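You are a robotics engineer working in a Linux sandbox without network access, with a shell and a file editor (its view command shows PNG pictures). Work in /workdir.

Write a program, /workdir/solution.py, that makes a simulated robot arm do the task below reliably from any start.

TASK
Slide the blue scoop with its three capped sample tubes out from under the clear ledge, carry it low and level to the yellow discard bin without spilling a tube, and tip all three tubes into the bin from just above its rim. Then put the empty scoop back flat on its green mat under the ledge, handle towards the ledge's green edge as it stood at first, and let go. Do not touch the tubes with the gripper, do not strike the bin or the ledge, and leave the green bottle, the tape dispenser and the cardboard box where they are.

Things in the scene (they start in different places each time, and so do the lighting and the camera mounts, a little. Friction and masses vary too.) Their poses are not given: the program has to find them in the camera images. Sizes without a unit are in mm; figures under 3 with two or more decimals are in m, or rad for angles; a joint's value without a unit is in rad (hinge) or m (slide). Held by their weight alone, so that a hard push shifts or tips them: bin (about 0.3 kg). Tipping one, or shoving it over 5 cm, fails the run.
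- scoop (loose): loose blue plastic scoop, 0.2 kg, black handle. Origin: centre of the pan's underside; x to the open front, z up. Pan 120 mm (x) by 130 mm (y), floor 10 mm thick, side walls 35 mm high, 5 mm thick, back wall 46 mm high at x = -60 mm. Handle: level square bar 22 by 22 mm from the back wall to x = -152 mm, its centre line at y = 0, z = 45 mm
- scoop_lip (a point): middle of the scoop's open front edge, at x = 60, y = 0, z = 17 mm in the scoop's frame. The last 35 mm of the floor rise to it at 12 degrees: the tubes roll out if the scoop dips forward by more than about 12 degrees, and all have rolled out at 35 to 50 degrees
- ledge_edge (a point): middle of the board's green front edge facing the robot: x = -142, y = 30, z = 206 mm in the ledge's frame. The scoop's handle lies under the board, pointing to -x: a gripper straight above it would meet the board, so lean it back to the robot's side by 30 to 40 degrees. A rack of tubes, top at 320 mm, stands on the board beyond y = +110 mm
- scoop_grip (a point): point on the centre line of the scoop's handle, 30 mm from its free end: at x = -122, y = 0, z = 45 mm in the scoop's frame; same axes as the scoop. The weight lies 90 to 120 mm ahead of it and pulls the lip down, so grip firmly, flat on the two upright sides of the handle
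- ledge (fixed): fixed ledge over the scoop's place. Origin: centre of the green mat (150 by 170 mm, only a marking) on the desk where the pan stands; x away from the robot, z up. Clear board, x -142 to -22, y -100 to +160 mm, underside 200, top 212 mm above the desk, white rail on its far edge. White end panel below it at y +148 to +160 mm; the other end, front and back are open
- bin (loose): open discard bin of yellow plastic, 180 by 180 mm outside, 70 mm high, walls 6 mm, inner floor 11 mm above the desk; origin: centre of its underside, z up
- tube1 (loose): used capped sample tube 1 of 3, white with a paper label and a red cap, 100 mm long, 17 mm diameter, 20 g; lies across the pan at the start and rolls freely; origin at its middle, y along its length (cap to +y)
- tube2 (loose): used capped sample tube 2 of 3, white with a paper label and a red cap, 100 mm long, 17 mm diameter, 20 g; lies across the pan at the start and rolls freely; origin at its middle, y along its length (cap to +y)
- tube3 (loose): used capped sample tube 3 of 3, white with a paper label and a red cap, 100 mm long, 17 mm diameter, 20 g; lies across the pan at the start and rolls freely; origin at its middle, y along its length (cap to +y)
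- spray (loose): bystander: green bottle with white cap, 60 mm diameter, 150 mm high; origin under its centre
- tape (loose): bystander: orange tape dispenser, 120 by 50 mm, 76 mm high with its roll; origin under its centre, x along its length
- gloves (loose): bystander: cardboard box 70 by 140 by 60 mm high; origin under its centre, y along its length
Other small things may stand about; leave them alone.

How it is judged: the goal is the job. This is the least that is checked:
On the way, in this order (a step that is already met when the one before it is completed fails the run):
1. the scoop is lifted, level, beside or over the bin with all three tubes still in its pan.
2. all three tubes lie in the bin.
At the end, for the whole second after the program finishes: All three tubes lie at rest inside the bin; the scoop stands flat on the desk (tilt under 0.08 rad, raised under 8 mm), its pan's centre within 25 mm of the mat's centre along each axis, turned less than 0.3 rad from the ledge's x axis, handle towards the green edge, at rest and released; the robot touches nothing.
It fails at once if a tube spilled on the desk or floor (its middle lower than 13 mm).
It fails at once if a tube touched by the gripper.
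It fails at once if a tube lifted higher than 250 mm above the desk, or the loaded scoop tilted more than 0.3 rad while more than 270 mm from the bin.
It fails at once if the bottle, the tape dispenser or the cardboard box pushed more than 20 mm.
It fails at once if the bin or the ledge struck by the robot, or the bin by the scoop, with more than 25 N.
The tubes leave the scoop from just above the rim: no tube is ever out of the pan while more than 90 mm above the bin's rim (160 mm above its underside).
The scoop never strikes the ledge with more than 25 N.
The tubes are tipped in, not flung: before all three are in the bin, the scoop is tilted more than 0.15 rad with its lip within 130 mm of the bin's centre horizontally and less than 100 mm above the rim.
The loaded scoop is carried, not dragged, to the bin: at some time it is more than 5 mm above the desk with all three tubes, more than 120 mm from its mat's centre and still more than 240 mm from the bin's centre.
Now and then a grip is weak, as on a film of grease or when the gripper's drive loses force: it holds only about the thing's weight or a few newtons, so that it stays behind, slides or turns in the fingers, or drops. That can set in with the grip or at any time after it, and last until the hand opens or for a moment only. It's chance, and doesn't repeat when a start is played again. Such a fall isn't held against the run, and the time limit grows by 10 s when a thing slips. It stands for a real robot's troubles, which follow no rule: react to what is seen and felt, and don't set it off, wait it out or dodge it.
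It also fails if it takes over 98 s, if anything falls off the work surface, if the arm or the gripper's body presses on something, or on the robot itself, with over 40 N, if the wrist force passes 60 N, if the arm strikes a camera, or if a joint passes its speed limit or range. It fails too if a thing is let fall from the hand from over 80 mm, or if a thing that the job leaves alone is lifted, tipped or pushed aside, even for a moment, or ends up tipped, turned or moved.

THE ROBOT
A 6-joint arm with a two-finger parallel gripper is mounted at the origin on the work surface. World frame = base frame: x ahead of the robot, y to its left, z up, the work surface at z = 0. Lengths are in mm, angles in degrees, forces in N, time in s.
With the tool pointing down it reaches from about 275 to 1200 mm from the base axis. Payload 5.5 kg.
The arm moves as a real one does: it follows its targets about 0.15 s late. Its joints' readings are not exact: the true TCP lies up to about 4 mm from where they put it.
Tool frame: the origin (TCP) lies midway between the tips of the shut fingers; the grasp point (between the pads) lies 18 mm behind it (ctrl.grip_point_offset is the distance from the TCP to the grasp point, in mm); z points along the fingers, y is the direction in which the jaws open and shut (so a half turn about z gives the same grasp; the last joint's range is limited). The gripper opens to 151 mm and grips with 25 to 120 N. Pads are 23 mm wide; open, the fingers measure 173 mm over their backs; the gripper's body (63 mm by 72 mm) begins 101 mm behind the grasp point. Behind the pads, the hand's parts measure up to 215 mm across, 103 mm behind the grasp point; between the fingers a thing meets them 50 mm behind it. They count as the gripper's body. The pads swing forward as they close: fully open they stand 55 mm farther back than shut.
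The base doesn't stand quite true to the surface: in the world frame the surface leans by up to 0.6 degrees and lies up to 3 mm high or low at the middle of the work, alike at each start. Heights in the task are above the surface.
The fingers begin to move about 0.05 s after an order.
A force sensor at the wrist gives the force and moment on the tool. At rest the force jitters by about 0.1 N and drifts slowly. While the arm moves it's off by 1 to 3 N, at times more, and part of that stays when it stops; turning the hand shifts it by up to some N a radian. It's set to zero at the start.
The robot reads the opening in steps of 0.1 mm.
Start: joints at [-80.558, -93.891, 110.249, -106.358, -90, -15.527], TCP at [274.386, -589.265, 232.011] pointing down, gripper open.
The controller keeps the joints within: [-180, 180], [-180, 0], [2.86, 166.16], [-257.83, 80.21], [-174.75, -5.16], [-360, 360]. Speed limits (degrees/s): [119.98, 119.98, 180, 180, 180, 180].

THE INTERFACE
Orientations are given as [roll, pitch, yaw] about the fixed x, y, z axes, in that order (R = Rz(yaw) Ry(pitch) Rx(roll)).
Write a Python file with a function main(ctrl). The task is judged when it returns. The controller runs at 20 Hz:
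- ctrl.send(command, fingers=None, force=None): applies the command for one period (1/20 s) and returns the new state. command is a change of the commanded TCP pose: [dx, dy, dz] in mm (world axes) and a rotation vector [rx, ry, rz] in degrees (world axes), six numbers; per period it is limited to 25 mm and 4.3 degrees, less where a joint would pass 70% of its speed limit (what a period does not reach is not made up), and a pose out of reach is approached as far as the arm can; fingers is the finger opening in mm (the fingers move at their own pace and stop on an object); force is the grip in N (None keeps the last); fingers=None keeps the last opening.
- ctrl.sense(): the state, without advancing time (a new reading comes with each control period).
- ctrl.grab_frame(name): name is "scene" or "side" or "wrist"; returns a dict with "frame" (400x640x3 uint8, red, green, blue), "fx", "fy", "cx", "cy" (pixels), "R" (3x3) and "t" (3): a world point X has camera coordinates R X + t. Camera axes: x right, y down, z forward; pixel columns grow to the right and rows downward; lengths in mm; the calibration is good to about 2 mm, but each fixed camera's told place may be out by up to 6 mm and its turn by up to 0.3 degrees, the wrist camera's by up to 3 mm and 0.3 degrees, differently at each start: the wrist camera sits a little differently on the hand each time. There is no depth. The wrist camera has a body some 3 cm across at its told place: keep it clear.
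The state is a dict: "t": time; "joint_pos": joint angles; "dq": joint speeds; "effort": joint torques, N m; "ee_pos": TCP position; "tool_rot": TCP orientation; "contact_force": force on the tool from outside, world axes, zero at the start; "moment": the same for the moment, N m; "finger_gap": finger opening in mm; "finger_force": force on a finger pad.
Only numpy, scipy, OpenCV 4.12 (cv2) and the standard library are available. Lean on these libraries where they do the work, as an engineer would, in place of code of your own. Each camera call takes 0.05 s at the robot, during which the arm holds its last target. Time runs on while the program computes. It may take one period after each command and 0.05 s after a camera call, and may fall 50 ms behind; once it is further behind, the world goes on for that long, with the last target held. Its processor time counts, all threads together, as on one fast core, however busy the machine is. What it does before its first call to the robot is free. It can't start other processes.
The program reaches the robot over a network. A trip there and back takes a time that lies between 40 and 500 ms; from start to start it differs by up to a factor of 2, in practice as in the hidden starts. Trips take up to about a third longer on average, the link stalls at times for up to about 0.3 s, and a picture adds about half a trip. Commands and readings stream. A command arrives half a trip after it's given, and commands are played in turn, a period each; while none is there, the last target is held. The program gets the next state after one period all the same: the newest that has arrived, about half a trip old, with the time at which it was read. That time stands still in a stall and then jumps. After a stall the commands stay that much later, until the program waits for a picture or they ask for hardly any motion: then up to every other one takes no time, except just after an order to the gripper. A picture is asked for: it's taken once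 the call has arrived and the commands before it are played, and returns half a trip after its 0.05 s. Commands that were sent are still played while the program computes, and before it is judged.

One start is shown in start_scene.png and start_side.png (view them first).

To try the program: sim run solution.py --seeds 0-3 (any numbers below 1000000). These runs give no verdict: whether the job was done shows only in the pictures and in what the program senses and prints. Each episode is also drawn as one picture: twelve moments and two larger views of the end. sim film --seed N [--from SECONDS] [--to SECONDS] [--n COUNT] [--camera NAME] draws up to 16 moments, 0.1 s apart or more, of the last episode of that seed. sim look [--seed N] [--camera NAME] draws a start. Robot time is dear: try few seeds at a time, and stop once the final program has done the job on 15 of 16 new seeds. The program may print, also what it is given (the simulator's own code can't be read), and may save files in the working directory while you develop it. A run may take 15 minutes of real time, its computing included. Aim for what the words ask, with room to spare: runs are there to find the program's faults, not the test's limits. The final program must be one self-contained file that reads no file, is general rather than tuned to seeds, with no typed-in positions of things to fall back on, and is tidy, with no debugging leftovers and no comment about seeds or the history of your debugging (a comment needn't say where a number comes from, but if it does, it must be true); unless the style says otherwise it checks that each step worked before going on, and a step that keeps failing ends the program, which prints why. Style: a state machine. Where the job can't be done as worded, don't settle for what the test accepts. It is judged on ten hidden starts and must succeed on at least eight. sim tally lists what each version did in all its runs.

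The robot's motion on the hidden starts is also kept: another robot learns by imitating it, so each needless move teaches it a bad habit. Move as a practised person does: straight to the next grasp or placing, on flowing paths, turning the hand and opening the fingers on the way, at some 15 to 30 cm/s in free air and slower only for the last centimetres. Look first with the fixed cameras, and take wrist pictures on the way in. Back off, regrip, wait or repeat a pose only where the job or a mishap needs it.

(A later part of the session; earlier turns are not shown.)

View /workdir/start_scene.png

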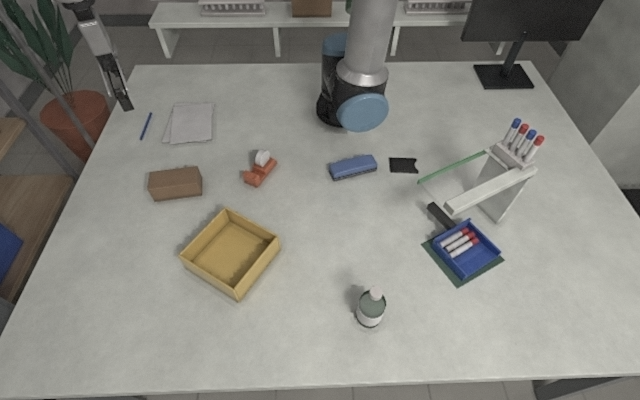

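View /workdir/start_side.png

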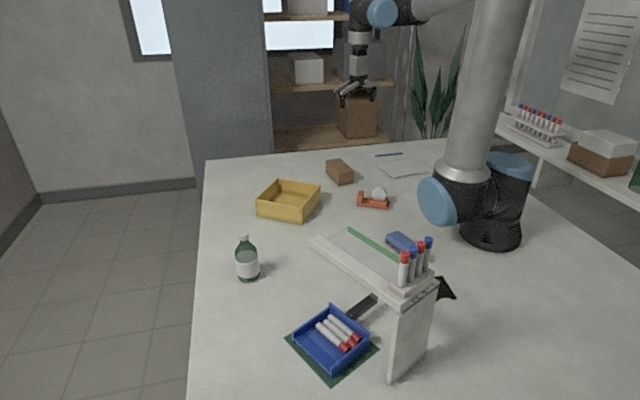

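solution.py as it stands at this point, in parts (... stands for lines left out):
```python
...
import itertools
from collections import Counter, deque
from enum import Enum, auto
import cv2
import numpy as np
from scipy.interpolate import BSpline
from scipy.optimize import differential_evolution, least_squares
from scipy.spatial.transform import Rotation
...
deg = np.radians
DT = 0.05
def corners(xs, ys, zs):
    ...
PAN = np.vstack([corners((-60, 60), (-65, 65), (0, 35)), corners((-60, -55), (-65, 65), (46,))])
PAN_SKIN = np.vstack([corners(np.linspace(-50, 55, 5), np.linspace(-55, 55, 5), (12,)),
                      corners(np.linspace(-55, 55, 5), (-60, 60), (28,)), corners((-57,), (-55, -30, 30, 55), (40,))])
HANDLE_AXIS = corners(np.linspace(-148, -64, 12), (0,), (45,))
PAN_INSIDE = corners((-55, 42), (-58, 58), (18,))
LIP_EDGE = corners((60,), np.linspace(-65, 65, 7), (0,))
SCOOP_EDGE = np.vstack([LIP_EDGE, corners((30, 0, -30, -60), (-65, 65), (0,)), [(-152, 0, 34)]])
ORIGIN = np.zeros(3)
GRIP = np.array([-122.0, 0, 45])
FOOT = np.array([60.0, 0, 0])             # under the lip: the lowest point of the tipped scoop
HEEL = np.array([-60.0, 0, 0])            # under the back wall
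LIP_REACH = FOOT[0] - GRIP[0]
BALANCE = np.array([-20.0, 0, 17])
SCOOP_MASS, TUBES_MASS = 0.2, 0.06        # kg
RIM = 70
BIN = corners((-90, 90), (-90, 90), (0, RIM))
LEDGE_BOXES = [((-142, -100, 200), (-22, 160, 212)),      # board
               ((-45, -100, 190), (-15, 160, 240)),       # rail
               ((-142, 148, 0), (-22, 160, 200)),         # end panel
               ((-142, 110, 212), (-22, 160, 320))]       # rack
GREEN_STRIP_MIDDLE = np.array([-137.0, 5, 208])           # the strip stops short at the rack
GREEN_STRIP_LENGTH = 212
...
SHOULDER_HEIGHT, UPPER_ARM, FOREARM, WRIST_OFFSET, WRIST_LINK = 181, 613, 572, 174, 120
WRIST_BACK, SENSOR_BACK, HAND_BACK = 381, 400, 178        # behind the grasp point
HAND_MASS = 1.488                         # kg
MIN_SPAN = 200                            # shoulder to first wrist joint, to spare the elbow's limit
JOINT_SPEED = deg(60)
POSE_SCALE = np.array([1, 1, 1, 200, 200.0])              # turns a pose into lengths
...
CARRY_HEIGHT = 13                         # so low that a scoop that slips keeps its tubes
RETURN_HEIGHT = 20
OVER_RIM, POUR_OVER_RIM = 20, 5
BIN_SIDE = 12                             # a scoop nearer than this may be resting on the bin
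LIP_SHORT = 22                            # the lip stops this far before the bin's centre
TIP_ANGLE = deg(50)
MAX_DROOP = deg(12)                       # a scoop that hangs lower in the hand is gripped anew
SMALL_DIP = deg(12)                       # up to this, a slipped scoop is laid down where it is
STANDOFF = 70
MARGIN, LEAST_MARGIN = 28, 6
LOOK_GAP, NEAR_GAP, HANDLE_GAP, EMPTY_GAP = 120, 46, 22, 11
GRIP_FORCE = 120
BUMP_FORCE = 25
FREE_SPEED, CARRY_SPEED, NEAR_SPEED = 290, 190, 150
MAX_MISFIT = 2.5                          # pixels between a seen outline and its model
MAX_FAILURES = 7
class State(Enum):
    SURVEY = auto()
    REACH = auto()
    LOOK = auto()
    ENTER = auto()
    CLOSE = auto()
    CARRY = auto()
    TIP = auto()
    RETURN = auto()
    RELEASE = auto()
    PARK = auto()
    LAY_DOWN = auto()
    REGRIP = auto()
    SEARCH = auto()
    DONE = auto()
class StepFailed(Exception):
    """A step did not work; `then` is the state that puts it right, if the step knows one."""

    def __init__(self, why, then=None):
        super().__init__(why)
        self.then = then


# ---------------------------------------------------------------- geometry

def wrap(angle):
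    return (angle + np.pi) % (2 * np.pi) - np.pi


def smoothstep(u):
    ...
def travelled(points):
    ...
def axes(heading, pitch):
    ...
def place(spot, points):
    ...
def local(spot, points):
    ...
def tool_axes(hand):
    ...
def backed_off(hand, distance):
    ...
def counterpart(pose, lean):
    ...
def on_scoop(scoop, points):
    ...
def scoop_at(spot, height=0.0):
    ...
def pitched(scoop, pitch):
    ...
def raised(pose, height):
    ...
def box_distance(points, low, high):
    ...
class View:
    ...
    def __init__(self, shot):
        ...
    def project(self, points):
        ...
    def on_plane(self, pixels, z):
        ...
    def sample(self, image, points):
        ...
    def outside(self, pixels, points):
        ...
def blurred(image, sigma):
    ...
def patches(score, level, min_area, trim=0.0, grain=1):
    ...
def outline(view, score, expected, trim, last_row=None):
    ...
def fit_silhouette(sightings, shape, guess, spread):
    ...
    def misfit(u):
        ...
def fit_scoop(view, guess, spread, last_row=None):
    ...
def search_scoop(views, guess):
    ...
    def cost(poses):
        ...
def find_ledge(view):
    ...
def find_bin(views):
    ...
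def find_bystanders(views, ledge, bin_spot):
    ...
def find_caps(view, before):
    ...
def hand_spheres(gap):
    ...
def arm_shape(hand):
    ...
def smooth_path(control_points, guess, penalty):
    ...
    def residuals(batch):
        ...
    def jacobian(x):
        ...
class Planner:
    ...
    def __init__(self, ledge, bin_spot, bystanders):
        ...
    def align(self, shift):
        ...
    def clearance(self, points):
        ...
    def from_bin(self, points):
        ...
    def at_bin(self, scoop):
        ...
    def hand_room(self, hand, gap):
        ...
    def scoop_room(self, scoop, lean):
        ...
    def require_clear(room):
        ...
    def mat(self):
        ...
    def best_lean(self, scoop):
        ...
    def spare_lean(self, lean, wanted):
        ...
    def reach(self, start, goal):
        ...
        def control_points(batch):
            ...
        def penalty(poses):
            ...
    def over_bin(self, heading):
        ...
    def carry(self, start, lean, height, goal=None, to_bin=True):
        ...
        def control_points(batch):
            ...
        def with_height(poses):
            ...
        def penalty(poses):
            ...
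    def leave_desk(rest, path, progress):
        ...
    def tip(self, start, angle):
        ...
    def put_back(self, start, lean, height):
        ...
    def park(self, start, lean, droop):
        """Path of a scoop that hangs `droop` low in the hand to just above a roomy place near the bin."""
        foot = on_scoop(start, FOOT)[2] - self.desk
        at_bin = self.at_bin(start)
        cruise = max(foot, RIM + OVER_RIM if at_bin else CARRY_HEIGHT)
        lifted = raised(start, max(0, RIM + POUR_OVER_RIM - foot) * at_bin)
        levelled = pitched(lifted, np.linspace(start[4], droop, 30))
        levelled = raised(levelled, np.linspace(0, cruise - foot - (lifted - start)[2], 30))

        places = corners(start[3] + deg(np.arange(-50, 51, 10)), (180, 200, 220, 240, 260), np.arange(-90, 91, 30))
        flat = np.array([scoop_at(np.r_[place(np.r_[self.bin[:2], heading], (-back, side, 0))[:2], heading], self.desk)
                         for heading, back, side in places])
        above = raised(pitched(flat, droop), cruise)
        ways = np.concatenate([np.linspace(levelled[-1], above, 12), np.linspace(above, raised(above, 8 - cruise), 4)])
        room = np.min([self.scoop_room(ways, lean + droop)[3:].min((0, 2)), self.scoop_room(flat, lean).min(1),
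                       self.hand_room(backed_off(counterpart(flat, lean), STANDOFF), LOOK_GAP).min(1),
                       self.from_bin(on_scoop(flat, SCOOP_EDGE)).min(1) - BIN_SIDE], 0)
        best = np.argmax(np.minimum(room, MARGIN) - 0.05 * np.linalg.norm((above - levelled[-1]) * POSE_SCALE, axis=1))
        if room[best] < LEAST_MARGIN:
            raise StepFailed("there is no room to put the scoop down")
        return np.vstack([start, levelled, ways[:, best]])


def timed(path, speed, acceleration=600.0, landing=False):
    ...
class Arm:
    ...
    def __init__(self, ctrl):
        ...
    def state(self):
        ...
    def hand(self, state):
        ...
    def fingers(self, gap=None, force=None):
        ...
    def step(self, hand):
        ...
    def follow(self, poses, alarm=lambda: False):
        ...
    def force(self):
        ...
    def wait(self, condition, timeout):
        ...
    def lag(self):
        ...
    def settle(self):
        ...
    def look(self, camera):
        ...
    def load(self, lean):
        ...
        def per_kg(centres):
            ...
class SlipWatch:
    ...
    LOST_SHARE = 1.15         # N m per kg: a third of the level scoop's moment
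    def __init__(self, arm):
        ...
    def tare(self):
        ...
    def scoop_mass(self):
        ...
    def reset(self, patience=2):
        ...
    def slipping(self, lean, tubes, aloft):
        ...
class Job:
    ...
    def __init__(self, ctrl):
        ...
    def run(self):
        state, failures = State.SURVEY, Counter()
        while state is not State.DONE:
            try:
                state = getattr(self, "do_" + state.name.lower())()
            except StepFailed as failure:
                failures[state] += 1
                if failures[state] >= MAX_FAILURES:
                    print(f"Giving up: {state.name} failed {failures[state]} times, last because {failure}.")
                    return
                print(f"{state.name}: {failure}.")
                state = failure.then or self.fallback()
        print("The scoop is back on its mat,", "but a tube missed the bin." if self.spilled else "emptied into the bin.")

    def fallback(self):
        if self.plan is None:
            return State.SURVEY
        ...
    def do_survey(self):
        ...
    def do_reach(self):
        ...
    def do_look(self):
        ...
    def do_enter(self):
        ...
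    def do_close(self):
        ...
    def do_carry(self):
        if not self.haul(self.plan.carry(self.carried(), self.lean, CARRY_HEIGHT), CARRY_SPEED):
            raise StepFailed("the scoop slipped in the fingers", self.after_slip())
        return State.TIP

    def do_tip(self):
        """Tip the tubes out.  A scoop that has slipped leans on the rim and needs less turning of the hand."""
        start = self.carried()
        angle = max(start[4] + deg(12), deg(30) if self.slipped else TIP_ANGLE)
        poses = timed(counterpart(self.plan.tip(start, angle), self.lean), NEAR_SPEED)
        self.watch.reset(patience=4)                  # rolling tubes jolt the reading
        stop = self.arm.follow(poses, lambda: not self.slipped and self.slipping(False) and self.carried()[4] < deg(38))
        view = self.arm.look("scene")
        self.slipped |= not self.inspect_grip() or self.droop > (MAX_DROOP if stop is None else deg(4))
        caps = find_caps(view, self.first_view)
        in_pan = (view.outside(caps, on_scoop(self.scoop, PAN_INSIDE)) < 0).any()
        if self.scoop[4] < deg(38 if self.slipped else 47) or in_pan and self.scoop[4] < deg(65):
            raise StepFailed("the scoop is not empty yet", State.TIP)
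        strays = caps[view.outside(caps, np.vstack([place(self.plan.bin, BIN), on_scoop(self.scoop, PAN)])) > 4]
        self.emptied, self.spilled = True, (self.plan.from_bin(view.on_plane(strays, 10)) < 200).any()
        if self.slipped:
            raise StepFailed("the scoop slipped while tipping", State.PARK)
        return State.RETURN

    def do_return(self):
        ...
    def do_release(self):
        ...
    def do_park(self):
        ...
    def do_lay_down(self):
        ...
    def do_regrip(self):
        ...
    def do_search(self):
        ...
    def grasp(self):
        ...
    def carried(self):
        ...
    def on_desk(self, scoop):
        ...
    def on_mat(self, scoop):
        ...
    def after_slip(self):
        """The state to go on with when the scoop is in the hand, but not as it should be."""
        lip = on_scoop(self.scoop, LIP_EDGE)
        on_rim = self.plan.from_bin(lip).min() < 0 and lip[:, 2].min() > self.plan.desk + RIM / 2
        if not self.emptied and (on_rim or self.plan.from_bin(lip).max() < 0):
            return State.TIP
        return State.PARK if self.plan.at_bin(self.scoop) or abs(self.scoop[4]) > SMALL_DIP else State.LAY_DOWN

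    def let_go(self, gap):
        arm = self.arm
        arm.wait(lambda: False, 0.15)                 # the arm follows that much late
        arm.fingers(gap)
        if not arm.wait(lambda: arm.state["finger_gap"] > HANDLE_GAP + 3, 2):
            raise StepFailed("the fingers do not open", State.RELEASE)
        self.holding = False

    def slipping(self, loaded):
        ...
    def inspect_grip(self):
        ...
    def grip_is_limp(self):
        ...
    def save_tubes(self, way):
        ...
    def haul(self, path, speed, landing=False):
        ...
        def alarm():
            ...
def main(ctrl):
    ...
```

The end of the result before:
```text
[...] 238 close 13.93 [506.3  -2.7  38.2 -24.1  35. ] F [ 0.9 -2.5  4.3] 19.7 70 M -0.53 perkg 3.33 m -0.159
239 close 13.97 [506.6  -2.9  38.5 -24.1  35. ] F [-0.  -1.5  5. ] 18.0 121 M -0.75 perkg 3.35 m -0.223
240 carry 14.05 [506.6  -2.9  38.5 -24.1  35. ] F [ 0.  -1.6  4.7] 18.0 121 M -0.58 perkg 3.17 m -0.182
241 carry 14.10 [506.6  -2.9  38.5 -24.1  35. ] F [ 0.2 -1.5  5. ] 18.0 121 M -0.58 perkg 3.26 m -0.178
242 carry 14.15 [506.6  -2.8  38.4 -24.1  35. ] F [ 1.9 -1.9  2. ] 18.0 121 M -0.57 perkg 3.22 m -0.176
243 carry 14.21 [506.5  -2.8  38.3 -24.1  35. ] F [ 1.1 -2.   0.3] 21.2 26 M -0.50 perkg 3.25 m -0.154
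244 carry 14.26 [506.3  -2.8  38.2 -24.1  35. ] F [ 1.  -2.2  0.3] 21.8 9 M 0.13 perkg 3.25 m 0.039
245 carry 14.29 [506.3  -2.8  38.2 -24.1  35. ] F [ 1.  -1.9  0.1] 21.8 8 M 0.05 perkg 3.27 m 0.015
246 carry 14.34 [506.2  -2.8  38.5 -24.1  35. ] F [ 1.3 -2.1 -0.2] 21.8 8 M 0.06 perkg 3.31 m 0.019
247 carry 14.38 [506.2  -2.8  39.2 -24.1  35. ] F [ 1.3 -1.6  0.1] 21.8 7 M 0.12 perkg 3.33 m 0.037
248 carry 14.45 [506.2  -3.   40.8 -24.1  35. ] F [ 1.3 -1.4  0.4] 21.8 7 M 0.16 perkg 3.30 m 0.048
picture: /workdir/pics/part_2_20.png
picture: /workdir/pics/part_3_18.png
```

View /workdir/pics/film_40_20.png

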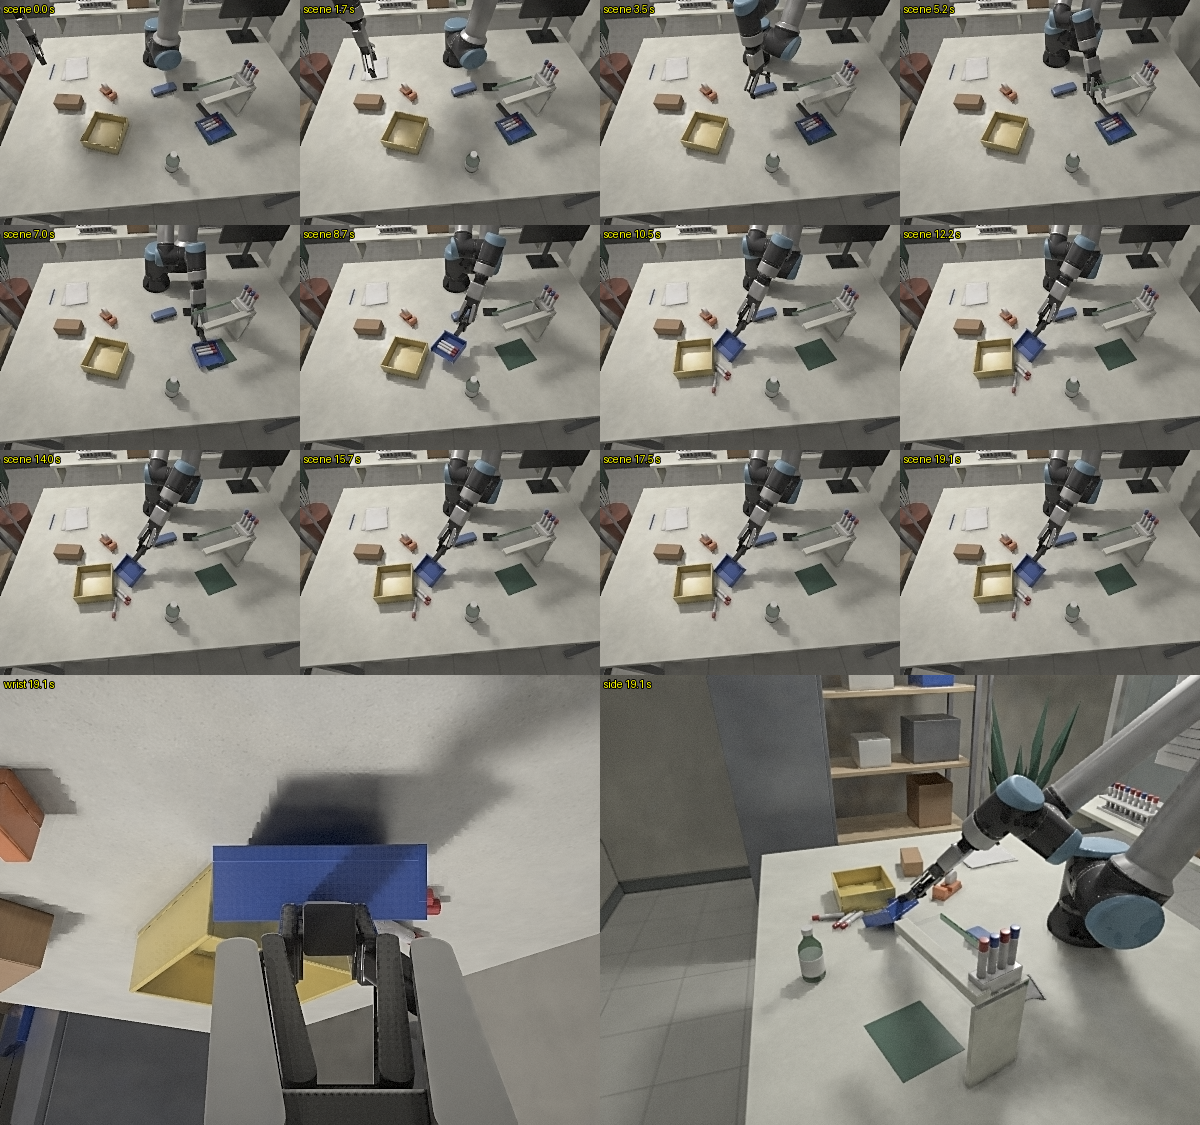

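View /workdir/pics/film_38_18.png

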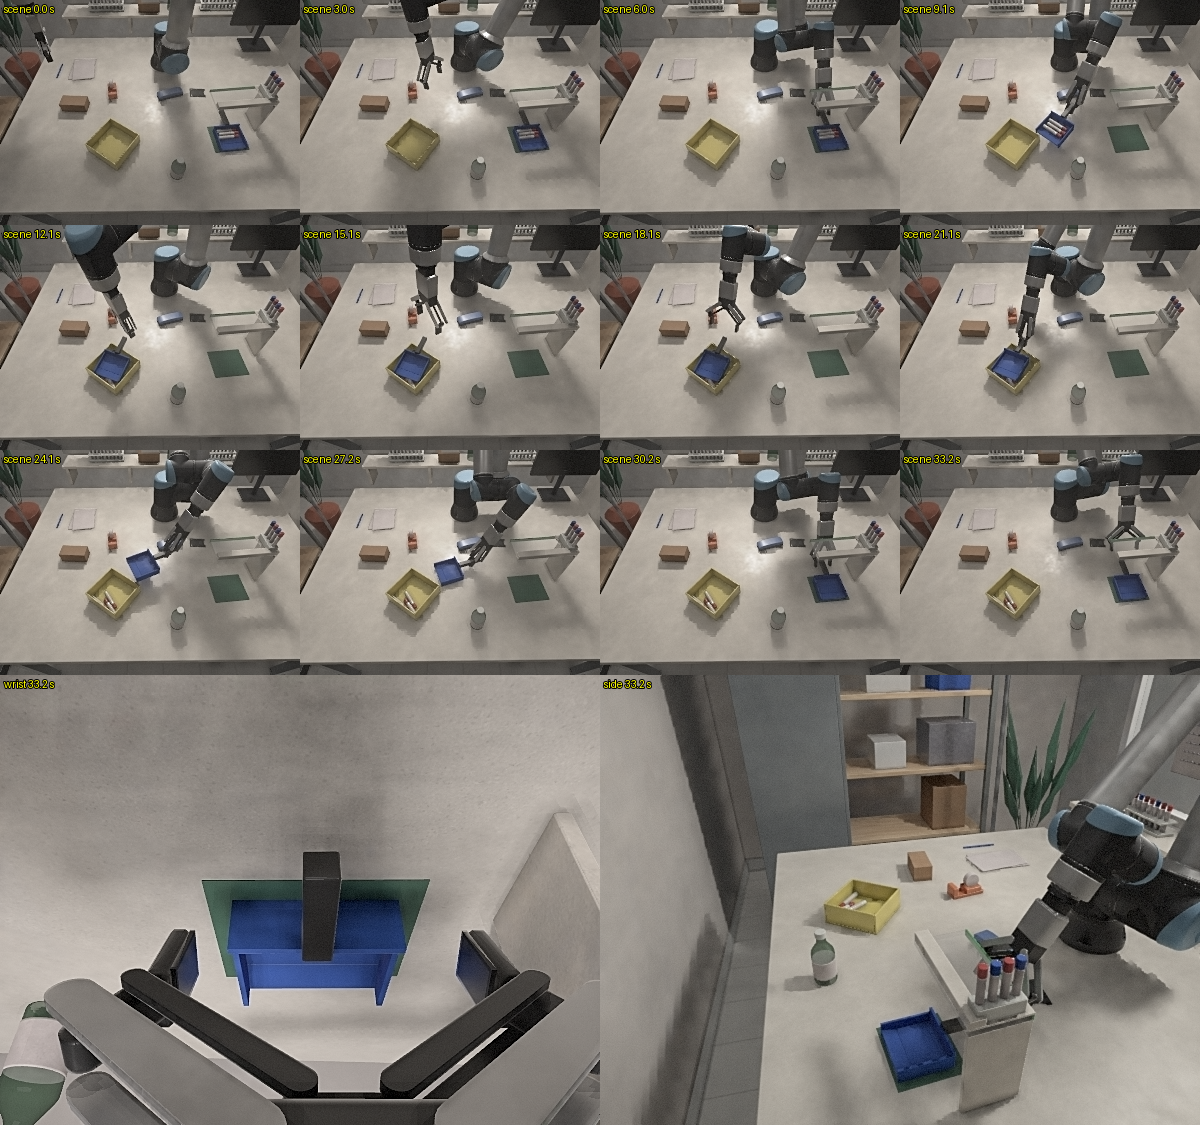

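```bash
cd /workdir; python3 - <<'E'
import pickle
from solution import *
np.set_printoptions(precision=1,suppress=True,linewidth=200)
rows,pics=pickle.load(open('data/run_949982222_45573.pkl','rb'))
V=[View(p[3]) for p in pics[:2]]; L=find_ledge(V[0]); B=find_bin(V); b=find_bystanders(V,L,B); print(B,[(x[0][:2],x[2]) for x in b])
P=Planner(np.array([582.3,251.6,deg(15.3)]),B,b); P.desk=-5.7
st=np.array([468.7,-122.2,129.1,deg(-50.9),deg(-5)]); lean=deg(35)
print(P.scoop_room(st,lean).min(),arm_shape(counterpart(st,lean))[0])
for hs,bs,ss in ((np.arange(-50,51,10),(180,200,220,240,260),np.arange(-90,91,30)),(np.arange(-60,61,10),np.arange(120,281,20),np.arange(-180,181,30))):
    places=corners(st[3]+deg(hs),bs,ss)
    flat=np.array([scoop_at(np.r_[place(np.r_[B[:2],h],(-k,s,0))[:2],h],-5.7) for h,k,s in places])
    above=raised(flat,90); ways=np.concatenate([np.linspace(st*[1,1,1,1,0],above,12),np.linspace(above,raised(above,-82),4)])
    parts=np.array([P.scoop_room(ways,lean)[3:].min((0,2)),P.scoop_room(flat,lean).min(1),P.hand_room(backed_off(counterpart(flat,lean),70),120).min(1),P.from_bin(on_scoop(flat,SCOOP_EDGE)).min(1)-12])
    i=parts.min(0).argmax(); print(len(places),parts[:,i],places[i]*[57.3,1,1],flat[i])
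E
```

```text
[ 586.7 -312.4    1.2] [(array([780., -24.]), (42, 42, 160)), (array([ 369.9, -533.4]), array([82.6, 52.3, 80. ])), (array([ 321.4, -309.1]), array([65.8, 30.8, 80. ])), (array([ 581.8, -925.3]), array([119.3,  31.5,  80. ])), (array([315.2,  10.6]), array([34.4, 77. , 80. ]))]
51.2926429162322 242.3502598476949
385 [13.9 16.4  4.3 24. ] [-50.9 220.   90. ] [440.8   9.8  39.3  -0.9   0. ]
1521 [21.9 21.5 13.5 22.1] [-40.9 180.  150. ] [456.6  -1.3  39.3  -0.7   0. ]
```

```bash
cd /workdir; python3 - <<'E'
s=open('solution.py').read()
def rep(a,b):
    global s
    assert s.count(a)==1,a
    s=s.replace(a,b)
rep("deg(np.arange(-50, 51, 10)), (180, 200, 220, 240, 260), np.arange(-90, 91, 30))","deg(np.arange(-40, 41, 10)), np.arange(140, 261, 20), np.arange(-150, 151, 30))")
rep('''# ---------------------------------------------------------------- geometry''','''class TubeSpilled(Exception):
    """A tube lies on the desk, which the robot may not put right: it must not touch the tubes."""


# ---------------------------------------------------------------- geometry''')
rep('''                state = failure.then or self.fallback()
        print("The scoop is back on its mat,", "but a tube missed the bin." if self.spilled else "emptied into the bin.")
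''','''                state = failure.then or self.fallback()
            except TubeSpilled:
                print("Giving up: the scoop slipped beside the bin and spilled tubes on the desk.")
                return
        print("The scoop is back on its mat,", "but a tube missed the bin." if self.spilled else "and the tubes are in the bin.")
''')
rep('''        if not self.haul(self.plan.carry(self.carried(), self.lean, CARRY_HEIGHT), CARRY_SPEED):
            raise StepFailed("the scoop slipped in the fingers", self.after_slip())
        return State.TIP
''','''        if self.haul(self.plan.carry(self.carried(), self.lean, CARRY_HEIGHT), CARRY_SPEED):
            return State.TIP
        if self.scoop[4] > SMALL_DIP and self.tubes_seen(self.arm.look("scene"))[1]:
            raise TubeSpilled
        raise StepFailed("the scoop slipped in the fingers", self.after_slip())
''')
rep('''        caps = find_caps(view, self.first_view)
        in_pan = (view.outside(caps, on_scoop(self.scoop, PAN_INSIDE)) < 0).any()
''','''        in_pan, self.spilled = self.tubes_seen(view)
''')
rep('''        strays = caps[view.outside(caps, np.vstack([place(self.plan.bin, BIN), on_scoop(self.scoop, PAN)])) > 4]
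        self.emptied, self.spilled = True, (self.plan.from_bin(view.on_plane(strays, 10)) < 200).any()
''','''        self.emptied = True
''')
rep('''    def let_go(self''','''    def tubes_seen(self, view):
        """Whether the scene camera's view shows a tube in the pan, and one on the desk near the bin."""
        caps = find_caps(view, self.first_view)
        beside = np.minimum(view.outside(caps, place(self.plan.bin, BIN)), view.outside(caps, on_scoop(self.scoop, PAN)))
        on_desk = (beside > 4) & (self.plan.from_bin(view.on_plane(caps, 10)) < 200)
        return (view.outside(caps, on_scoop(self.scoop, PAN_INSIDE)) < 0).any(), on_desk.any()

    def let_go(self''')
open('solution.py','w').write(s)
E
cat solution.py; awk 'length>120{print FILENAME": "FNR": "length}' solution.py
```

```text
"""Empty the scoop of sample tubes into the discard bin and put it back on its mat.

Units are mm, rad, N and s.
A spot is [x, y, yaw] of a thing standing on the desk.
A scoop pose is [x, y, z, heading, pitch] of the grip point on the handle; pitch dips the lip.
A hand pose is [x, y, z, heading, lean] of the grasp point; lean tilts the hand back from upright.
The wrist camera is kept on the trailing side of the hand, away from the ledge.
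"""
import itertools
from collections import Counter, deque
from enum import Enum, auto

import cv2
import numpy as np
from scipy.interpolate import BSpline
from scipy.optimize import differential_evolution, least_squares
from scipy.spatial.transform import Rotation

cv2.setNumThreads(1)
deg = np.radians
DT = 0.05


def corners(xs, ys, zs):
    return np.array(list(itertools.product(xs, ys, zs)), float)


# The things, each in its own frame.
PAN = np.vstack([corners((-60, 60), (-65, 65), (0, 35)), corners((-60, -55), (-65, 65), (46,))])
PAN_SKIN = np.vstack([corners(np.linspace(-50, 55, 5), np.linspace(-55, 55, 5), (12,)),
                      corners(np.linspace(-55, 55, 5), (-60, 60), (28,)), corners((-57,), (-55, -30, 30, 55), (40,))])
HANDLE_AXIS = corners(np.linspace(-148, -64, 12), (0,), (45,))
PAN_INSIDE = corners((-55, 42), (-58, 58), (18,))
LIP_EDGE = corners((60,), np.linspace(-65, 65, 7), (0,))
SCOOP_EDGE = np.vstack([LIP_EDGE, corners((30, 0, -30, -60), (-65, 65), (0,)), [(-152, 0, 34)]])
ORIGIN = np.zeros(3)
GRIP = np.array([-122.0, 0, 45])
FOOT = np.array([60.0, 0, 0])             # under the lip: the lowest point of the tipped scoop
HEEL = np.array([-60.0, 0, 0])            # under the back wall
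LIP_REACH = FOOT[0] - GRIP[0]
BALANCE = np.array([-20.0, 0, 17])
SCOOP_MASS, TUBES_MASS = 0.2, 0.06        # kg
RIM = 70
BIN = corners((-90, 90), (-90, 90), (0, RIM))
LEDGE_BOXES = [((-142, -100, 200), (-22, 160, 212)),      # board
               ((-45, -100, 190), (-15, 160, 240)),       # rail
               ((-142, 148, 0), (-22, 160, 200)),         # end panel
               ((-142, 110, 212), (-22, 160, 320))]       # rack
GREEN_STRIP_MIDDLE = np.array([-137.0, 5, 208])           # the strip stops short at the rack
GREEN_STRIP_LENGTH = 212

# The robot.
SHOULDER_HEIGHT, UPPER_ARM, FOREARM, WRIST_OFFSET, WRIST_LINK = 181, 613, 572, 174, 120
WRIST_BACK, SENSOR_BACK, HAND_BACK = 381, 400, 178        # behind the grasp point
HAND_MASS = 1.488                         # kg
MIN_SPAN = 200                            # shoulder to first wrist joint, to spare the elbow's limit
JOINT_SPEED = deg(60)
POSE_SCALE = np.array([1, 1, 1, 200, 200.0])              # turns a pose into lengths

# The job.
CARRY_HEIGHT = 13                         # so low that a scoop that slips keeps its tubes
RETURN_HEIGHT = 20
OVER_RIM, POUR_OVER_RIM = 20, 5
BIN_SIDE = 12                             # a scoop nearer than this may be resting on the bin
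LIP_SHORT = 22                            # the lip stops this far before the bin's centre
TIP_ANGLE = deg(50)
MAX_DROOP = deg(12)                       # a scoop that hangs lower in the hand is gripped anew
SMALL_DIP = deg(12)                       # up to this, a slipped scoop is laid down where it is
STANDOFF = 70
MARGIN, LEAST_MARGIN = 28, 6
LOOK_GAP, NEAR_GAP, HANDLE_GAP, EMPTY_GAP = 120, 46, 22, 11
GRIP_FORCE = 120
BUMP_FORCE = 25
FREE_SPEED, CARRY_SPEED, NEAR_SPEED = 290, 190, 150
MAX_MISFIT = 2.5                          # pixels between a seen outline and its model
MAX_FAILURES = 7


class State(Enum):
    SURVEY = auto()
    REACH = auto()
    LOOK = auto()
    ENTER = auto()
    CLOSE = auto()
    CARRY = auto()
    TIP = auto()
    RETURN = auto()
    RELEASE = auto()
    PARK = auto()
    LAY_DOWN = auto()
    REGRIP = auto()
    SEARCH = auto()
    DONE = auto()


class StepFailed(Exception):
    """A step did not work; `then` is the state that puts it right, if the step knows one."""

    def __init__(self, why, then=None):
        super().__init__(why)
        self.then = then


class TubeSpilled(Exception):
    """A tube lies on the desk, which the robot may not put right: it must not touch the tubes."""


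# ---------------------------------------------------------------- geometry

def wrap(angle):
    return (angle + np.pi) % (2 * np.pi) - np.pi


def smoothstep(u):
    u = np.clip(u, 0, 1)
    return u * u * (3 - 2 * u)


def travelled(points):
    return np.r_[0, np.cumsum(np.linalg.norm(np.diff(points, axis=0), axis=1))]


def axes(heading, pitch):
    """Rows x, y, z of a frame turned to `heading`, with its nose down by `pitch`."""
    ch, sh, cp, sp = np.cos(heading), np.sin(heading), np.cos(pitch), np.sin(pitch)
    rows = [ch * cp, sh * cp, -sp, -sh, ch, 0 * ch, ch * sp, sh * sp, cp]
    return np.stack(rows, -1).reshape(np.shape(heading) + (3, 3))


def place(spot, points):
    """Points of a thing standing at `spot`, in the world."""
    return np.asarray(points, float) @ axes(spot[2], 0.0) + (spot[0], spot[1], 0)


def local(spot, points):
    """World points in the frame of a thing standing at `spot`."""
    return (np.asarray(points, float) - (spot[0], spot[1], 0)) @ axes(spot[2], 0.0).T


def tool_axes(hand):
    """Rows x, y, z of the tool frame."""
    return axes(hand[..., 3], np.pi - hand[..., 4])


def backed_off(hand, distance):
    return np.concatenate([hand[..., :3] - distance * tool_axes(hand)[..., 2, :], hand[..., 3:]], -1)


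def counterpart(pose, lean):
    """Hand pose for a scoop pose, and the reverse, if the hand leans by `lean` on the level scoop."""
    return pose * (1, 1, 1, 1, -1) + (0, 0, 0, 0, lean)


def on_scoop(scoop, points):
    """One point or several of the scoop, in the world, at one scoop pose or several."""
    offset = (points - GRIP) @ axes(scoop[..., 3], scoop[..., 4])
    return offset + (scoop[..., :3] if points.ndim == 1 else scoop[..., None, :3])


def scoop_at(spot, height=0.0):
    return np.r_[place(spot, GRIP + (0, 0, height)), spot[2], 0]


def pitched(scoop, pitch):
    """Scoop poses turned about their foot to the given pitch."""
    heading, pitch = np.broadcast_arrays(scoop[..., 3], pitch)
    grip = on_scoop(scoop, FOOT) + (GRIP - FOOT) @ axes(heading, pitch)
    return np.concatenate([grip, heading[..., None], pitch[..., None]], -1)


def raised(pose, height):
    return pose + np.multiply.outer(height, (0, 0, 1, 0, 0))


def box_distance(points, low, high):
    beyond = np.maximum(low - points, points - high)
    return np.sqrt((np.maximum(beyond, 0) ** 2).sum(-1)) + np.minimum(beyond.max(-1), 0)


# ---------------------------------------------------------------- seeing

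class View:
    """A calibrated picture, with white-balanced colour scores."""

    def __init__(self, shot):
        self.R, self.t = np.array(shot["R"]), np.array(shot["t"])
        self.focal = np.array([shot["fx"], shot["fy"]])
        self.centre = np.array([shot["cx"], shot["cy"]])
        self.eye = -self.R.T @ self.t
        rgb = cv2.GaussianBlur(shot["frame"].astype(np.float32), (0, 0), 0.7)
        sample = rgb[::6, ::6].reshape(-1, 3)
        greys = sample[np.ptp(sample, axis=1) < 0.25 * sample.mean(1)]
        desk = greys[greys.mean(1) >= np.median(greys.mean(1))]
        r, g, b = cv2.split(rgb * (160 / np.median(desk, axis=0)))
        total = r + g + b + 30
        self.red = (r - np.maximum(g, b)) / total
        self.green = (g - np.maximum(r, b)) / total
        self.blue = (b - np.maximum(r, g) - 3) / total        # the offset leaves out bluish shadows
        self.yellow = (np.minimum(r, g) - b - np.maximum(r - g, 0) / 2) / total
        self.black = (np.abs(b - g) + np.abs(r - g) < 0.04 * total) * np.clip((430 - total) / 150, 0, 1)

    def project(self, points):
        seen = np.asarray(points, float) @ self.R.T + self.t
        return seen[..., :2] / seen[..., 2:] * self.focal + self.centre

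    def on_plane(self, pixels, z):
        ray = (np.asarray(pixels, float) - self.centre) / self.focal
        ray = np.concatenate([ray, np.ones_like(ray[..., :1])], -1) @ self.R
        return self.eye + ray * (z - self.eye[2]) / ray[..., 2:]

    def sample(self, image, points):
        """Values of an image at a table of world points."""
        return cv2.remap(image, self.project(points).astype(np.float32), None, cv2.INTER_LINEAR)

    def outside(self, pixels, points):
        """Signed distance of pixels from the convex silhouette of world points."""
        seen = self.project(points)
        hull = seen[cv2.convexHull(seen.astype(np.float32), returnPoints=False)[:, 0]]
        edge = np.roll(hull, -1, 0) - hull
        normal = np.c_[edge[:, 1], -edge[:, 0]] / np.linalg.norm(edge, axis=1, keepdims=True)
        return (pixels @ normal.T - (hull * normal).sum(1)).max(-1)


def blurred(image, sigma):
    return cv2.GaussianBlur(image.astype(np.float32), (0, 0), sigma)


def patches(score, level, min_area, trim=0.0, grain=1):
    """Pixels of each patch above `level`, largest first, less those under `trim` of its median and specks."""
    _, labels, stats, _ = cv2.connectedComponentsWithStats((score > level).astype(np.uint8))
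    found = []
    for i in np.argsort(-stats[:, 4]):
        x, y, w, h, area = stats[i]
        if i and area >= min_area:
            values, inside = score[y:y + h, x:x + w], labels[y:y + h, x:x + w] == i
            strong = (inside & (values > trim * np.median(values[inside]))).astype(np.uint8)
            strong = cv2.morphologyEx(strong, cv2.MORPH_OPEN, np.ones((grain, grain), np.uint8))
            if strong.any():
                found.append(np.argwhere(strong)[:, ::-1] + (x, y))
    return found


def outline(view, score, expected, trim, last_row=None):
    """Points round the convex hull of the coloured patch nearest to the `expected` world points.

    With `last_row`, the fingers cut the thing into pieces and hide it below that pixel row."""
    found = patches(score, 0.022, 200, trim, grain=3)
    away = [view.outside(patch.mean(0), expected) for patch in found]
    if not found or min(away) > 50:
        return np.empty((0, 2))
    pieces = [patch for patch, distance in zip(found, away) if distance <= (50 if last_row else max(min(away), -10))]
    hull = cv2.convexHull(np.vstack(pieces).astype(np.float32))[:, 0]
    hull = np.vstack([hull, hull[:1]])
    along = travelled(hull)
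    at = np.linspace(0, along[-1], 80, endpoint=False)
    points = np.c_[np.interp(at, along, hull[:, 0]), np.interp(at, along, hull[:, 1])]
    return points[points[:, 1] < last_row] if last_row else points


def fit_silhouette(sightings, shape, guess, spread):
    """Parameters, about `spread` from `guess`, at which `shape` has the sighted outlines; and the misfit in pixels."""
    sightings = [(view, pixels) for view, pixels in sightings if len(pixels) > 10]
    if not sightings:
        return guess, np.inf

    def misfit(u):
        points = shape(guess + u * spread)
        return np.concatenate([view.outside(pixels, points) for view, pixels in sightings] + [u])

    fit = least_squares(misfit, np.zeros(len(guess)), loss="soft_l1", f_scale=0.7, ftol=1e-3, max_nfev=30)
    return guess + fit.x * spread, np.abs(fit.fun[:-len(guess)]).clip(0, 5).mean()


def fit_scoop(view, guess, spread, last_row=None):
    """Scoop pose, about `spread` from `guess`, that matches the blue pan's outline; and the misfit in pixels."""
    sighting = view, outline(view, view.blue, on_scoop(guess, PAN), 0.35, last_row)
    return fit_silhouette([sighting], lambda pose: on_scoop(pose, PAN), guess, np.array(spread))


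def search_scoop(views, guess):
    """Scoop pose near `guess` at which all views show a blue pan and a black bar."""
    evidence = []
    for view in views:
        sigma = 5 * view.focal[0] / np.linalg.norm(view.eye - guess[:3])
        bar = blurred(view.black, sigma) - 0.5 * blurred(view.black, 3 * sigma)
        evidence.append((view, blurred(view.blue > 0.012, sigma), bar))

    def cost(poses):
        pan, handle = on_scoop(poses.T, PAN_SKIN), on_scoop(poses.T, HANDLE_AXIS)
        return -np.mean([0.5 * view.sample(blue, pan).mean(1) + 0.7 * view.sample(bar, handle).mean(1)
                         for view, blue, bar in evidence], 0)

    bounds = [(guess[0] - 120, guess[0] + 120), (guess[1] - 120, guess[1] + 120), (25, 220),
              (guess[3] - 0.8, guess[3] + 0.8), (-0.3, 1.3)]
    fit = differential_evolution(cost, bounds, popsize=40, maxiter=80, tol=1e-3, rng=0, polish=False,
                                 vectorized=True, updating="deferred")
    if -fit.fun < 0.45:
        raise StepFailed("the scoop cannot be found", State.SEARCH)
    return fit.x


def find_ledge(view):
    """Spot of the mat, from the long thin green strip on the board's edge."""
    found = []
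    for patch in patches(view.green, 0.012, 60, trim=0.4):
        points = view.on_plane(patch, GREEN_STRIP_MIDDLE[2])[:, :2]
        middle = points.mean(0)
        ahead = np.linalg.eigh(np.cov(points.T))[1][:, 0]
        ahead *= np.sign(ahead @ middle)
        along = (points - middle) @ (-ahead[1], ahead[0])
        error = abs(np.ptp(along) - GREEN_STRIP_LENGTH) + 10 * max(0, ((points - middle) @ ahead).std() - 7)
        strip = np.r_[middle, np.arctan2(ahead[1], ahead[0])]
        mat = place(strip, (0, (along.min() + along.max()) / 2, 0) - GREEN_STRIP_MIDDLE)
        if error < 60 and mat[0] > 0 and np.hypot(*mat[:2]) < 1200:
            found.append((error, np.r_[mat[:2], strip[2]]))
    if not found:
        raise StepFailed("the ledge's green edge is not in sight")
    return min(found, key=lambda item: item[0])[1]


def find_bin(views):
    for patch in patches(views[0].yellow, 0.05, 800)[:2]:
        guess = np.r_[views[0].on_plane(patch.mean(0), RIM / 2)[:2], 0]
        sightings = [(view, outline(view, view.yellow, place(guess, BIN), 0.2)) for view in views]
        fits = [fit_silhouette(sightings, lambda spot: place(spot, BIN), guess + (0, 0, yaw), np.array([30, 30, 0.5]))
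                for yaw in deg([0, 30, 60])]
        spot, misfit = min(fits, key=lambda fit: fit[1])
        if misfit < MAX_MISFIT + 1:               # two cameras never agree exactly
            return spot
    raise StepFailed("the bin is not in sight")


def find_bystanders(views, ledge, bin_spot):
    """Boxes (spot, low, high) round the green bottle and the other coloured things on the desk."""
    x, y = np.meshgrid(np.arange(150, 1200, 6.0), np.arange(-900, 900, 6.0))
    shoulder = np.dstack([x, y, np.full_like(x, 95)])
    green = np.prod([view.sample(blurred(view.green, 4), shoulder).clip(0) for view in views], 0)
    green[box_distance(local(ledge, shoulder)[..., :2], (-340, -130), (130, 190)) < 0] = 0
    if green.max() < 5e-6:
        raise StepFailed("the bottle is not in sight")
    bottle = shoulder[np.unravel_index(green.argmax(), green.shape)]
    boxes = [(np.r_[bottle[:2], ledge[2] / 2], (-42, -42, 0), (42, 42, 160))]
    for patch in patches(views[0].red, 0.035, 200) + patches(views[0].blue, 0.02, 200):
< truncated lines 344-709 >
... None and state is not self.seen and self.arm.hand(self.arm.readings[1])[2] > aloft:
            moment, per_kg = load[0] - np.median(self.zeros), load[1]
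            light = moment < (self.scoop_mass() + tubes) * (per_kg - self.LOST_SHARE)
            self.short, self.seen = self.short + 1 if light else 0, state
            if tubes and not light:
                self.weighings.append(moment / per_kg - tubes)
        return self.short >= self.patience


# ---------------------------------------------------------------- the job

class Job:
    """The state machine: each handler does one step, checks it, and names the next state."""

    def __init__(self, ctrl):
        self.arm = Arm(ctrl)
        self.watch = SlipWatch(self.arm)
        self.plan = self.first_view = None
        self.fixed_views = []
        self.scoop = None                 # where it was last seen or put
        self.lean = None                  # of the hand on the level scoop
        self.droop = 0.0                  # how far the scoop has turned down in the fingers
        self.rest_height = 0.0            # of the grasp point, with the scoop on the desk
        self.aligned = self.holding = self.slipped = self.emptied = self.spilled = False

    def run(self):
        state, failures = State.SURVEY, Counter()
        while state is not State.DONE:
            try:
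                state = getattr(self, "do_" + state.name.lower())()
            except StepFailed as failure:
                failures[state] += 1
                if failures[state] >= MAX_FAILURES:
                    print(f"Giving up: {state.name} failed {failures[state]} times, last because {failure}.")
                    return
                print(f"{state.name}: {failure}.")
                state = failure.then or self.fallback()
            except TubeSpilled:
                print("Giving up: the scoop slipped beside the bin and spilled tubes on the desk.")
                return
        print("The scoop is back on its mat,", "but a tube missed the bin." if self.spilled else "and the tubes are in the bin.")

    def fallback(self):
        if self.plan is None:
            return State.SURVEY
        return State.PARK if self.holding else State.SEARCH

    # The job itself.

    def do_survey(self):
        views = [self.arm.look("scene"), self.arm.look("side")]
        ledge, bin_spot = find_ledge(views[0]), find_bin(views)
        self.scoop, misfit = fit_scoop(views[0], scoop_at(ledge), (30, 30, 0, 0.3, 0))
        if misfit > MAX_MISFIT:
            raise StepFailed("the scoop is not in sight at the ledge")
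        self.plan = Planner(ledge, bin_spot, find_bystanders(views, ledge, bin_spot))
        self.first_view = views[0]
        return State.REACH

    def do_reach(self):
        self.lean = self.plan.best_lean(self.scoop)
        path = self.plan.reach(self.arm.target, backed_off(self.grasp(), STANDOFF))
        self.arm.fingers(LOOK_GAP)
        self.arm.follow(timed(path, FREE_SPEED))
        return State.LOOK

    def do_look(self):
        """Measure the scoop from the hand, before taking it or after putting it down."""
        view = self.arm.look("wrist")
        if self.on_desk(self.scoop):
            scoop, misfit = fit_scoop(view, self.scoop, (20, 20, 2, 0.2, 0))
            if misfit > MAX_MISFIT or not self.on_desk(scoop):
                raise StepFailed("the scoop does not lie as expected", State.SEARCH)
        else:
            scoop = search_scoop(self.fixed_views + [view], self.scoop)
        if not self.aligned:
            self.plan.align(on_scoop(scoop, ORIGIN) - on_scoop(self.scoop, ORIGIN))
            self.aligned = True
        self.scoop = scoop
        if self.emptied and self.on_mat(scoop):
            return State.DONE
        if np.linalg.norm((backed_off(self.grasp(), STANDOFF) - self.arm.target) * POSE_SCALE) > 45:
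            raise StepFailed("the scoop lies aside of the hand", State.REACH)
        return State.ENTER

    def do_enter(self):
        grasp = self.grasp()
        bend = np.array([self.arm.target, backed_off(grasp, 0.75 * STANDOFF), backed_off(grasp, 0.4 * STANDOFF), grasp])
        path = BSpline([0] * 4 + [1] * 4, bend, 3)(np.linspace(0, 1, 30))
        self.arm.fingers(NEAR_GAP)
        self.arm.follow(timed(path, NEAR_SPEED), self.watch.tare)
        return State.CLOSE

    def do_close(self):
        arm = self.arm
        arm.fingers(0, GRIP_FORCE)
        arm.wait(lambda: arm.state["finger_gap"] < HANDLE_GAP, 1.5)
        firm = arm.wait(lambda: arm.state["finger_force"] > 0.8 * GRIP_FORCE, 0.5)
        if not EMPTY_GAP < arm.state["finger_gap"] < HANDLE_GAP + 4 or arm.lag() > 8:
            arm.settle()
            raise StepFailed("the fingers missed the handle", State.RELEASE)
        if not firm:
            raise StepFailed("the grip is weak", State.REGRIP)
        self.holding, self.droop = True, 0.0
        self.slipped = not self.on_desk(self.scoop)
        self.rest_height = self.plan.mat()[2] if self.slipped else self.scoop[2]
        if self.slipped:
            return self.after_slip()
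        return State.RETURN if self.emptied else State.CARRY

    def do_carry(self):
        if self.haul(self.plan.carry(self.carried(), self.lean, CARRY_HEIGHT), CARRY_SPEED):
            return State.TIP
        if self.scoop[4] > SMALL_DIP and self.tubes_seen(self.arm.look("scene"))[1]:
            raise TubeSpilled
        raise StepFailed("the scoop slipped in the fingers", self.after_slip())

    def do_tip(self):
        """Tip the tubes out.  A scoop that has slipped leans on the rim and needs less turning of the hand."""
        start = self.carried()
        angle = max(start[4] + deg(12), deg(30) if self.slipped else TIP_ANGLE)
        poses = timed(counterpart(self.plan.tip(start, angle), self.lean), NEAR_SPEED)
        self.watch.reset(patience=4)                  # rolling tubes jolt the reading
        stop = self.arm.follow(poses, lambda: not self.slipped and self.slipping(False) and self.carried()[4] < deg(38))
        view = self.arm.look("scene")
        self.slipped |= not self.inspect_grip() or self.droop > (MAX_DROOP if stop is None else deg(4))
        in_pan, self.spilled = self.tubes_seen(view)
        if self.scoop[4] < deg(38 if self.slipped else 47) or in_pan and self.scoop[4] < deg(65):
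            raise StepFailed("the scoop is not empty yet", State.TIP)
        self.emptied = True
        if self.slipped:
            raise StepFailed("the scoop slipped while tipping", State.PARK)
        return State.RETURN

    def do_return(self):
        extra = self.plan.spare_lean(self.lean, self.droop - deg(1))
        self.lean, self.droop = self.lean + extra, self.droop - extra
        start, height = self.carried(), RETURN_HEIGHT + LIP_REACH * self.droop
        if self.on_desk(start):
            path = self.plan.carry(start, self.lean, height, goal=self.plan.mat(), to_bin=False)
        else:
            path = self.plan.put_back(start, self.lean, height)
        if not self.haul(path, FREE_SPEED, landing=True):
            raise StepFailed("the scoop slipped in the fingers", self.after_slip())
        self.scoop = self.plan.mat()
        return State.RELEASE

    def do_release(self):
        lost = self.arm.state["finger_gap"] < EMPTY_GAP or not self.on_desk(self.scoop)
        self.let_go(LOOK_GAP)
        self.arm.follow(timed(np.array([self.arm.target, backed_off(self.arm.target, STANDOFF)]), NEAR_SPEED))
        return State.SEARCH if lost else State.LOOK

    # Putting mishaps right.

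    def do_park(self):
        """Bring a slipped scoop to where it can be laid down.

        Held firmly, it is lifted clear of the bin as it hangs; held limply, it is drawn off the rim."""
        self.inspect_grip()
        if self.after_slip() is not State.LAY_DOWN:
            droop = 0.0 if self.plan.at_bin(self.scoop) and self.grip_is_limp() else self.droop
            path = self.plan.park(counterpart(self.arm.target, self.lean + droop), self.lean, droop)
            self.arm.follow(timed(counterpart(path, self.lean + droop), NEAR_SPEED))
            self.inspect_grip()
        return State.LAY_DOWN

    def do_lay_down(self):
        """Set the lip on the desk and swing the handle down about it."""
        scoop, desk = self.scoop.copy(), self.plan.desk
        if on_scoop(scoop, FOOT)[2] < desk:           # the heel is what the camera sees best
            heel = on_scoop(scoop, HEEL)
            scoop[4] = np.arcsin(np.clip((heel[2] - desk) / (FOOT - HEEL)[0], 0, 1))
            scoop[:3] += heel - on_scoop(scoop, HEEL)
        path = pitched(raised(scoop, desk - on_scoop(scoop, FOOT)[2]), np.linspace(scoop[4], 0, 20))
        hands = self.arm.target + (np.vstack([scoop, path]) - scoop) * (1, 1, 1, 0, 0)
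        hands[:, 2] = np.clip(hands[:, 2], min(path[-1, 2], hands[0, 2]), hands[0, 2])
        self.arm.follow(timed(hands, NEAR_SPEED, landing=True))
        self.scoop = path[-1]
        still_in_reach = scoop[4] < SMALL_DIP and np.linalg.norm((self.grasp() - hands[-1]) * POSE_SCALE) < 20
        return State.REGRIP if still_in_reach and not (self.emptied and self.on_mat(self.scoop)) else State.RELEASE

    def do_regrip(self):
        self.let_go(NEAR_GAP)
        self.arm.follow(timed(np.array([self.arm.target, self.grasp()]), NEAR_SPEED))
        return State.CLOSE

    def do_search(self):
        """Find a scoop that has got away: flat on the desk, or leaning on the bin."""
        self.fixed_views = [self.arm.look("scene"), self.arm.look("side")]
        scoop = search_scoop(self.fixed_views + [self.arm.look("wrist")], self.scoop)
        middle = on_scoop(scoop, ORIGIN)
        if middle[2] < self.plan.desk + 15 and abs(scoop[4]) < deg(13) and self.plan.from_bin(middle) > 0:
            scoop = scoop_at(np.r_[middle[:2], scoop[3]], self.plan.desk)
        self.scoop = scoop
        return State.REACH

    # Shared by the states.

    def grasp(self):
        """Hand pose for taking the scoop; shallower on the bin, to keep the fingertips off the rim."""
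        return backed_off(counterpart(self.scoop, self.lean), 0 if self.on_desk(self.scoop) else 5)

    def carried(self):
        """Pose of the scoop if it is still in the hand as it was gripped."""
        return counterpart(self.arm.target, self.lean)

    def on_desk(self, scoop):
        return abs(scoop[4]) < deg(2) and abs(scoop[2] - self.plan.mat()[2]) < 16

    def on_mat(self, scoop):
        off = local(self.plan.ledge, on_scoop(scoop, ORIGIN))[:2]
        return self.on_desk(scoop) and np.abs(off).max() < 12 and abs(wrap(scoop[3] - self.plan.ledge[2])) < 0.12

    def after_slip(self):
        """The state to go on with when the scoop is in the hand, but not as it should be."""
        lip = on_scoop(self.scoop, LIP_EDGE)
        on_rim = self.plan.from_bin(lip).min() < 0 and lip[:, 2].min() > self.plan.desk + RIM / 2
        if not self.emptied and (on_rim or self.plan.from_bin(lip).max() < 0):
            return State.TIP
        return State.PARK if self.plan.at_bin(self.scoop) or abs(self.scoop[4]) > SMALL_DIP else State.LAY_DOWN

    def tubes_seen(self, view):
        """Whether the scene camera's view shows a tube in the pan, and one on the desk near the bin."""
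        caps = find_caps(view, self.first_view)
        beside = np.minimum(view.outside(caps, place(self.plan.bin, BIN)), view.outside(caps, on_scoop(self.scoop, PAN)))
        on_desk = (beside > 4) & (self.plan.from_bin(view.on_plane(caps, 10)) < 200)
        return (view.outside(caps, on_scoop(self.scoop, PAN_INSIDE)) < 0).any(), on_desk.any()

    def let_go(self, gap):
        arm = self.arm
        arm.wait(lambda: False, 0.15)                 # the arm follows that much late
        arm.fingers(gap)
        if not arm.wait(lambda: arm.state["finger_gap"] > HANDLE_GAP + 3, 2):
            raise StepFailed("the fingers do not open", State.RELEASE)
        self.holding = False

    def slipping(self, loaded):
        return self.watch.slipping(self.lean, TUBES_MASS * loaded, self.rest_height + 5 + LIP_REACH * self.droop)

    def inspect_grip(self):
        """Stop and measure with the wrist camera how the scoop hangs; says whether it is still at the grip point."""
        self.arm.settle()
        view = self.arm.look("wrist")
        gripped = counterpart(self.arm.hand(self.arm.state), self.lean)
        if self.arm.state["finger_gap"] < EMPTY_GAP:
            self.scoop = gripped
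            raise StepFailed("the scoop has dropped", State.RELEASE)
        fingers_row = view.project(gripped[:3])[1] + 4
        self.scoop, misfit = fit_scoop(view, gripped, (1, 1, 1, 0.02, 0.3), fingers_row)
        if misfit > MAX_MISFIT:
            self.scoop = gripped
        self.droop = max(0, self.scoop[4] - gripped[4])
        return misfit <= MAX_MISFIT and np.linalg.norm(self.scoop[:3] - gripped[:3]) < 8

    def grip_is_limp(self):
        """Turn the hand back a little, and see and feel whether the scoop comes along."""
        droop, turn = self.droop, np.clip(self.carried()[4] + deg(5), 0, deg(15))
        self.arm.follow(timed(self.arm.target + np.outer((0, turn), (0, 0, 0, 0, 1)), NEAR_SPEED))
        self.inspect_grip()
        self.watch.reset()
        return self.droop > droop + deg(4) or self.arm.wait(lambda: self.slipping(False), 0.25)

    def save_tubes(self, way):
        """Unless it is at the rim already, take the handle down at once, before the tubes roll over the dipped lip."""
        if self.plan.from_bin(on_scoop(self.carried(), SCOOP_EDGE)).min() < 5:
            return False
        low = way[way[:, 2] <= max(way[0, 2], self.rest_height + CARRY_HEIGHT + 8)][-1].copy()
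        low[2] = min(low[2], self.rest_height + 4)
        self.arm.follow(timed(np.array([self.arm.target, low]), FREE_SPEED, acceleration=1500))
        return True

    def haul(self, path, speed, landing=False):
        """Take the scoop along a path, watching the grip; says whether the grip held."""
        hands = counterpart(path, self.lean)
        end = hands[-1]

        def alarm():
            setting_down = landing and np.linalg.norm(self.arm.target[:2] - end[:2]) < 8
            return self.slipping(not self.emptied) and not setting_down

        for _ in range(3):
            self.watch.reset()
            poses = timed(hands, speed, landing=landing)
            played = self.arm.follow(poses, alarm)
            if played is None:
                return True
            lowered = not self.emptied and self.save_tubes(poses[:played + 1])
            droop = self.droop
            in_place = self.inspect_grip()
            self.watch.reset()
            if lowered or not in_place or self.droop > droop + deg(2.5) or self.arm.wait(alarm, 0.25):
                break
            hands = poses[played:]
        self.slipped = True
        return False


def main(ctrl):
    Job(ctrl).run()
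solution.py: 749: 129
solution.py: 934: 121
```

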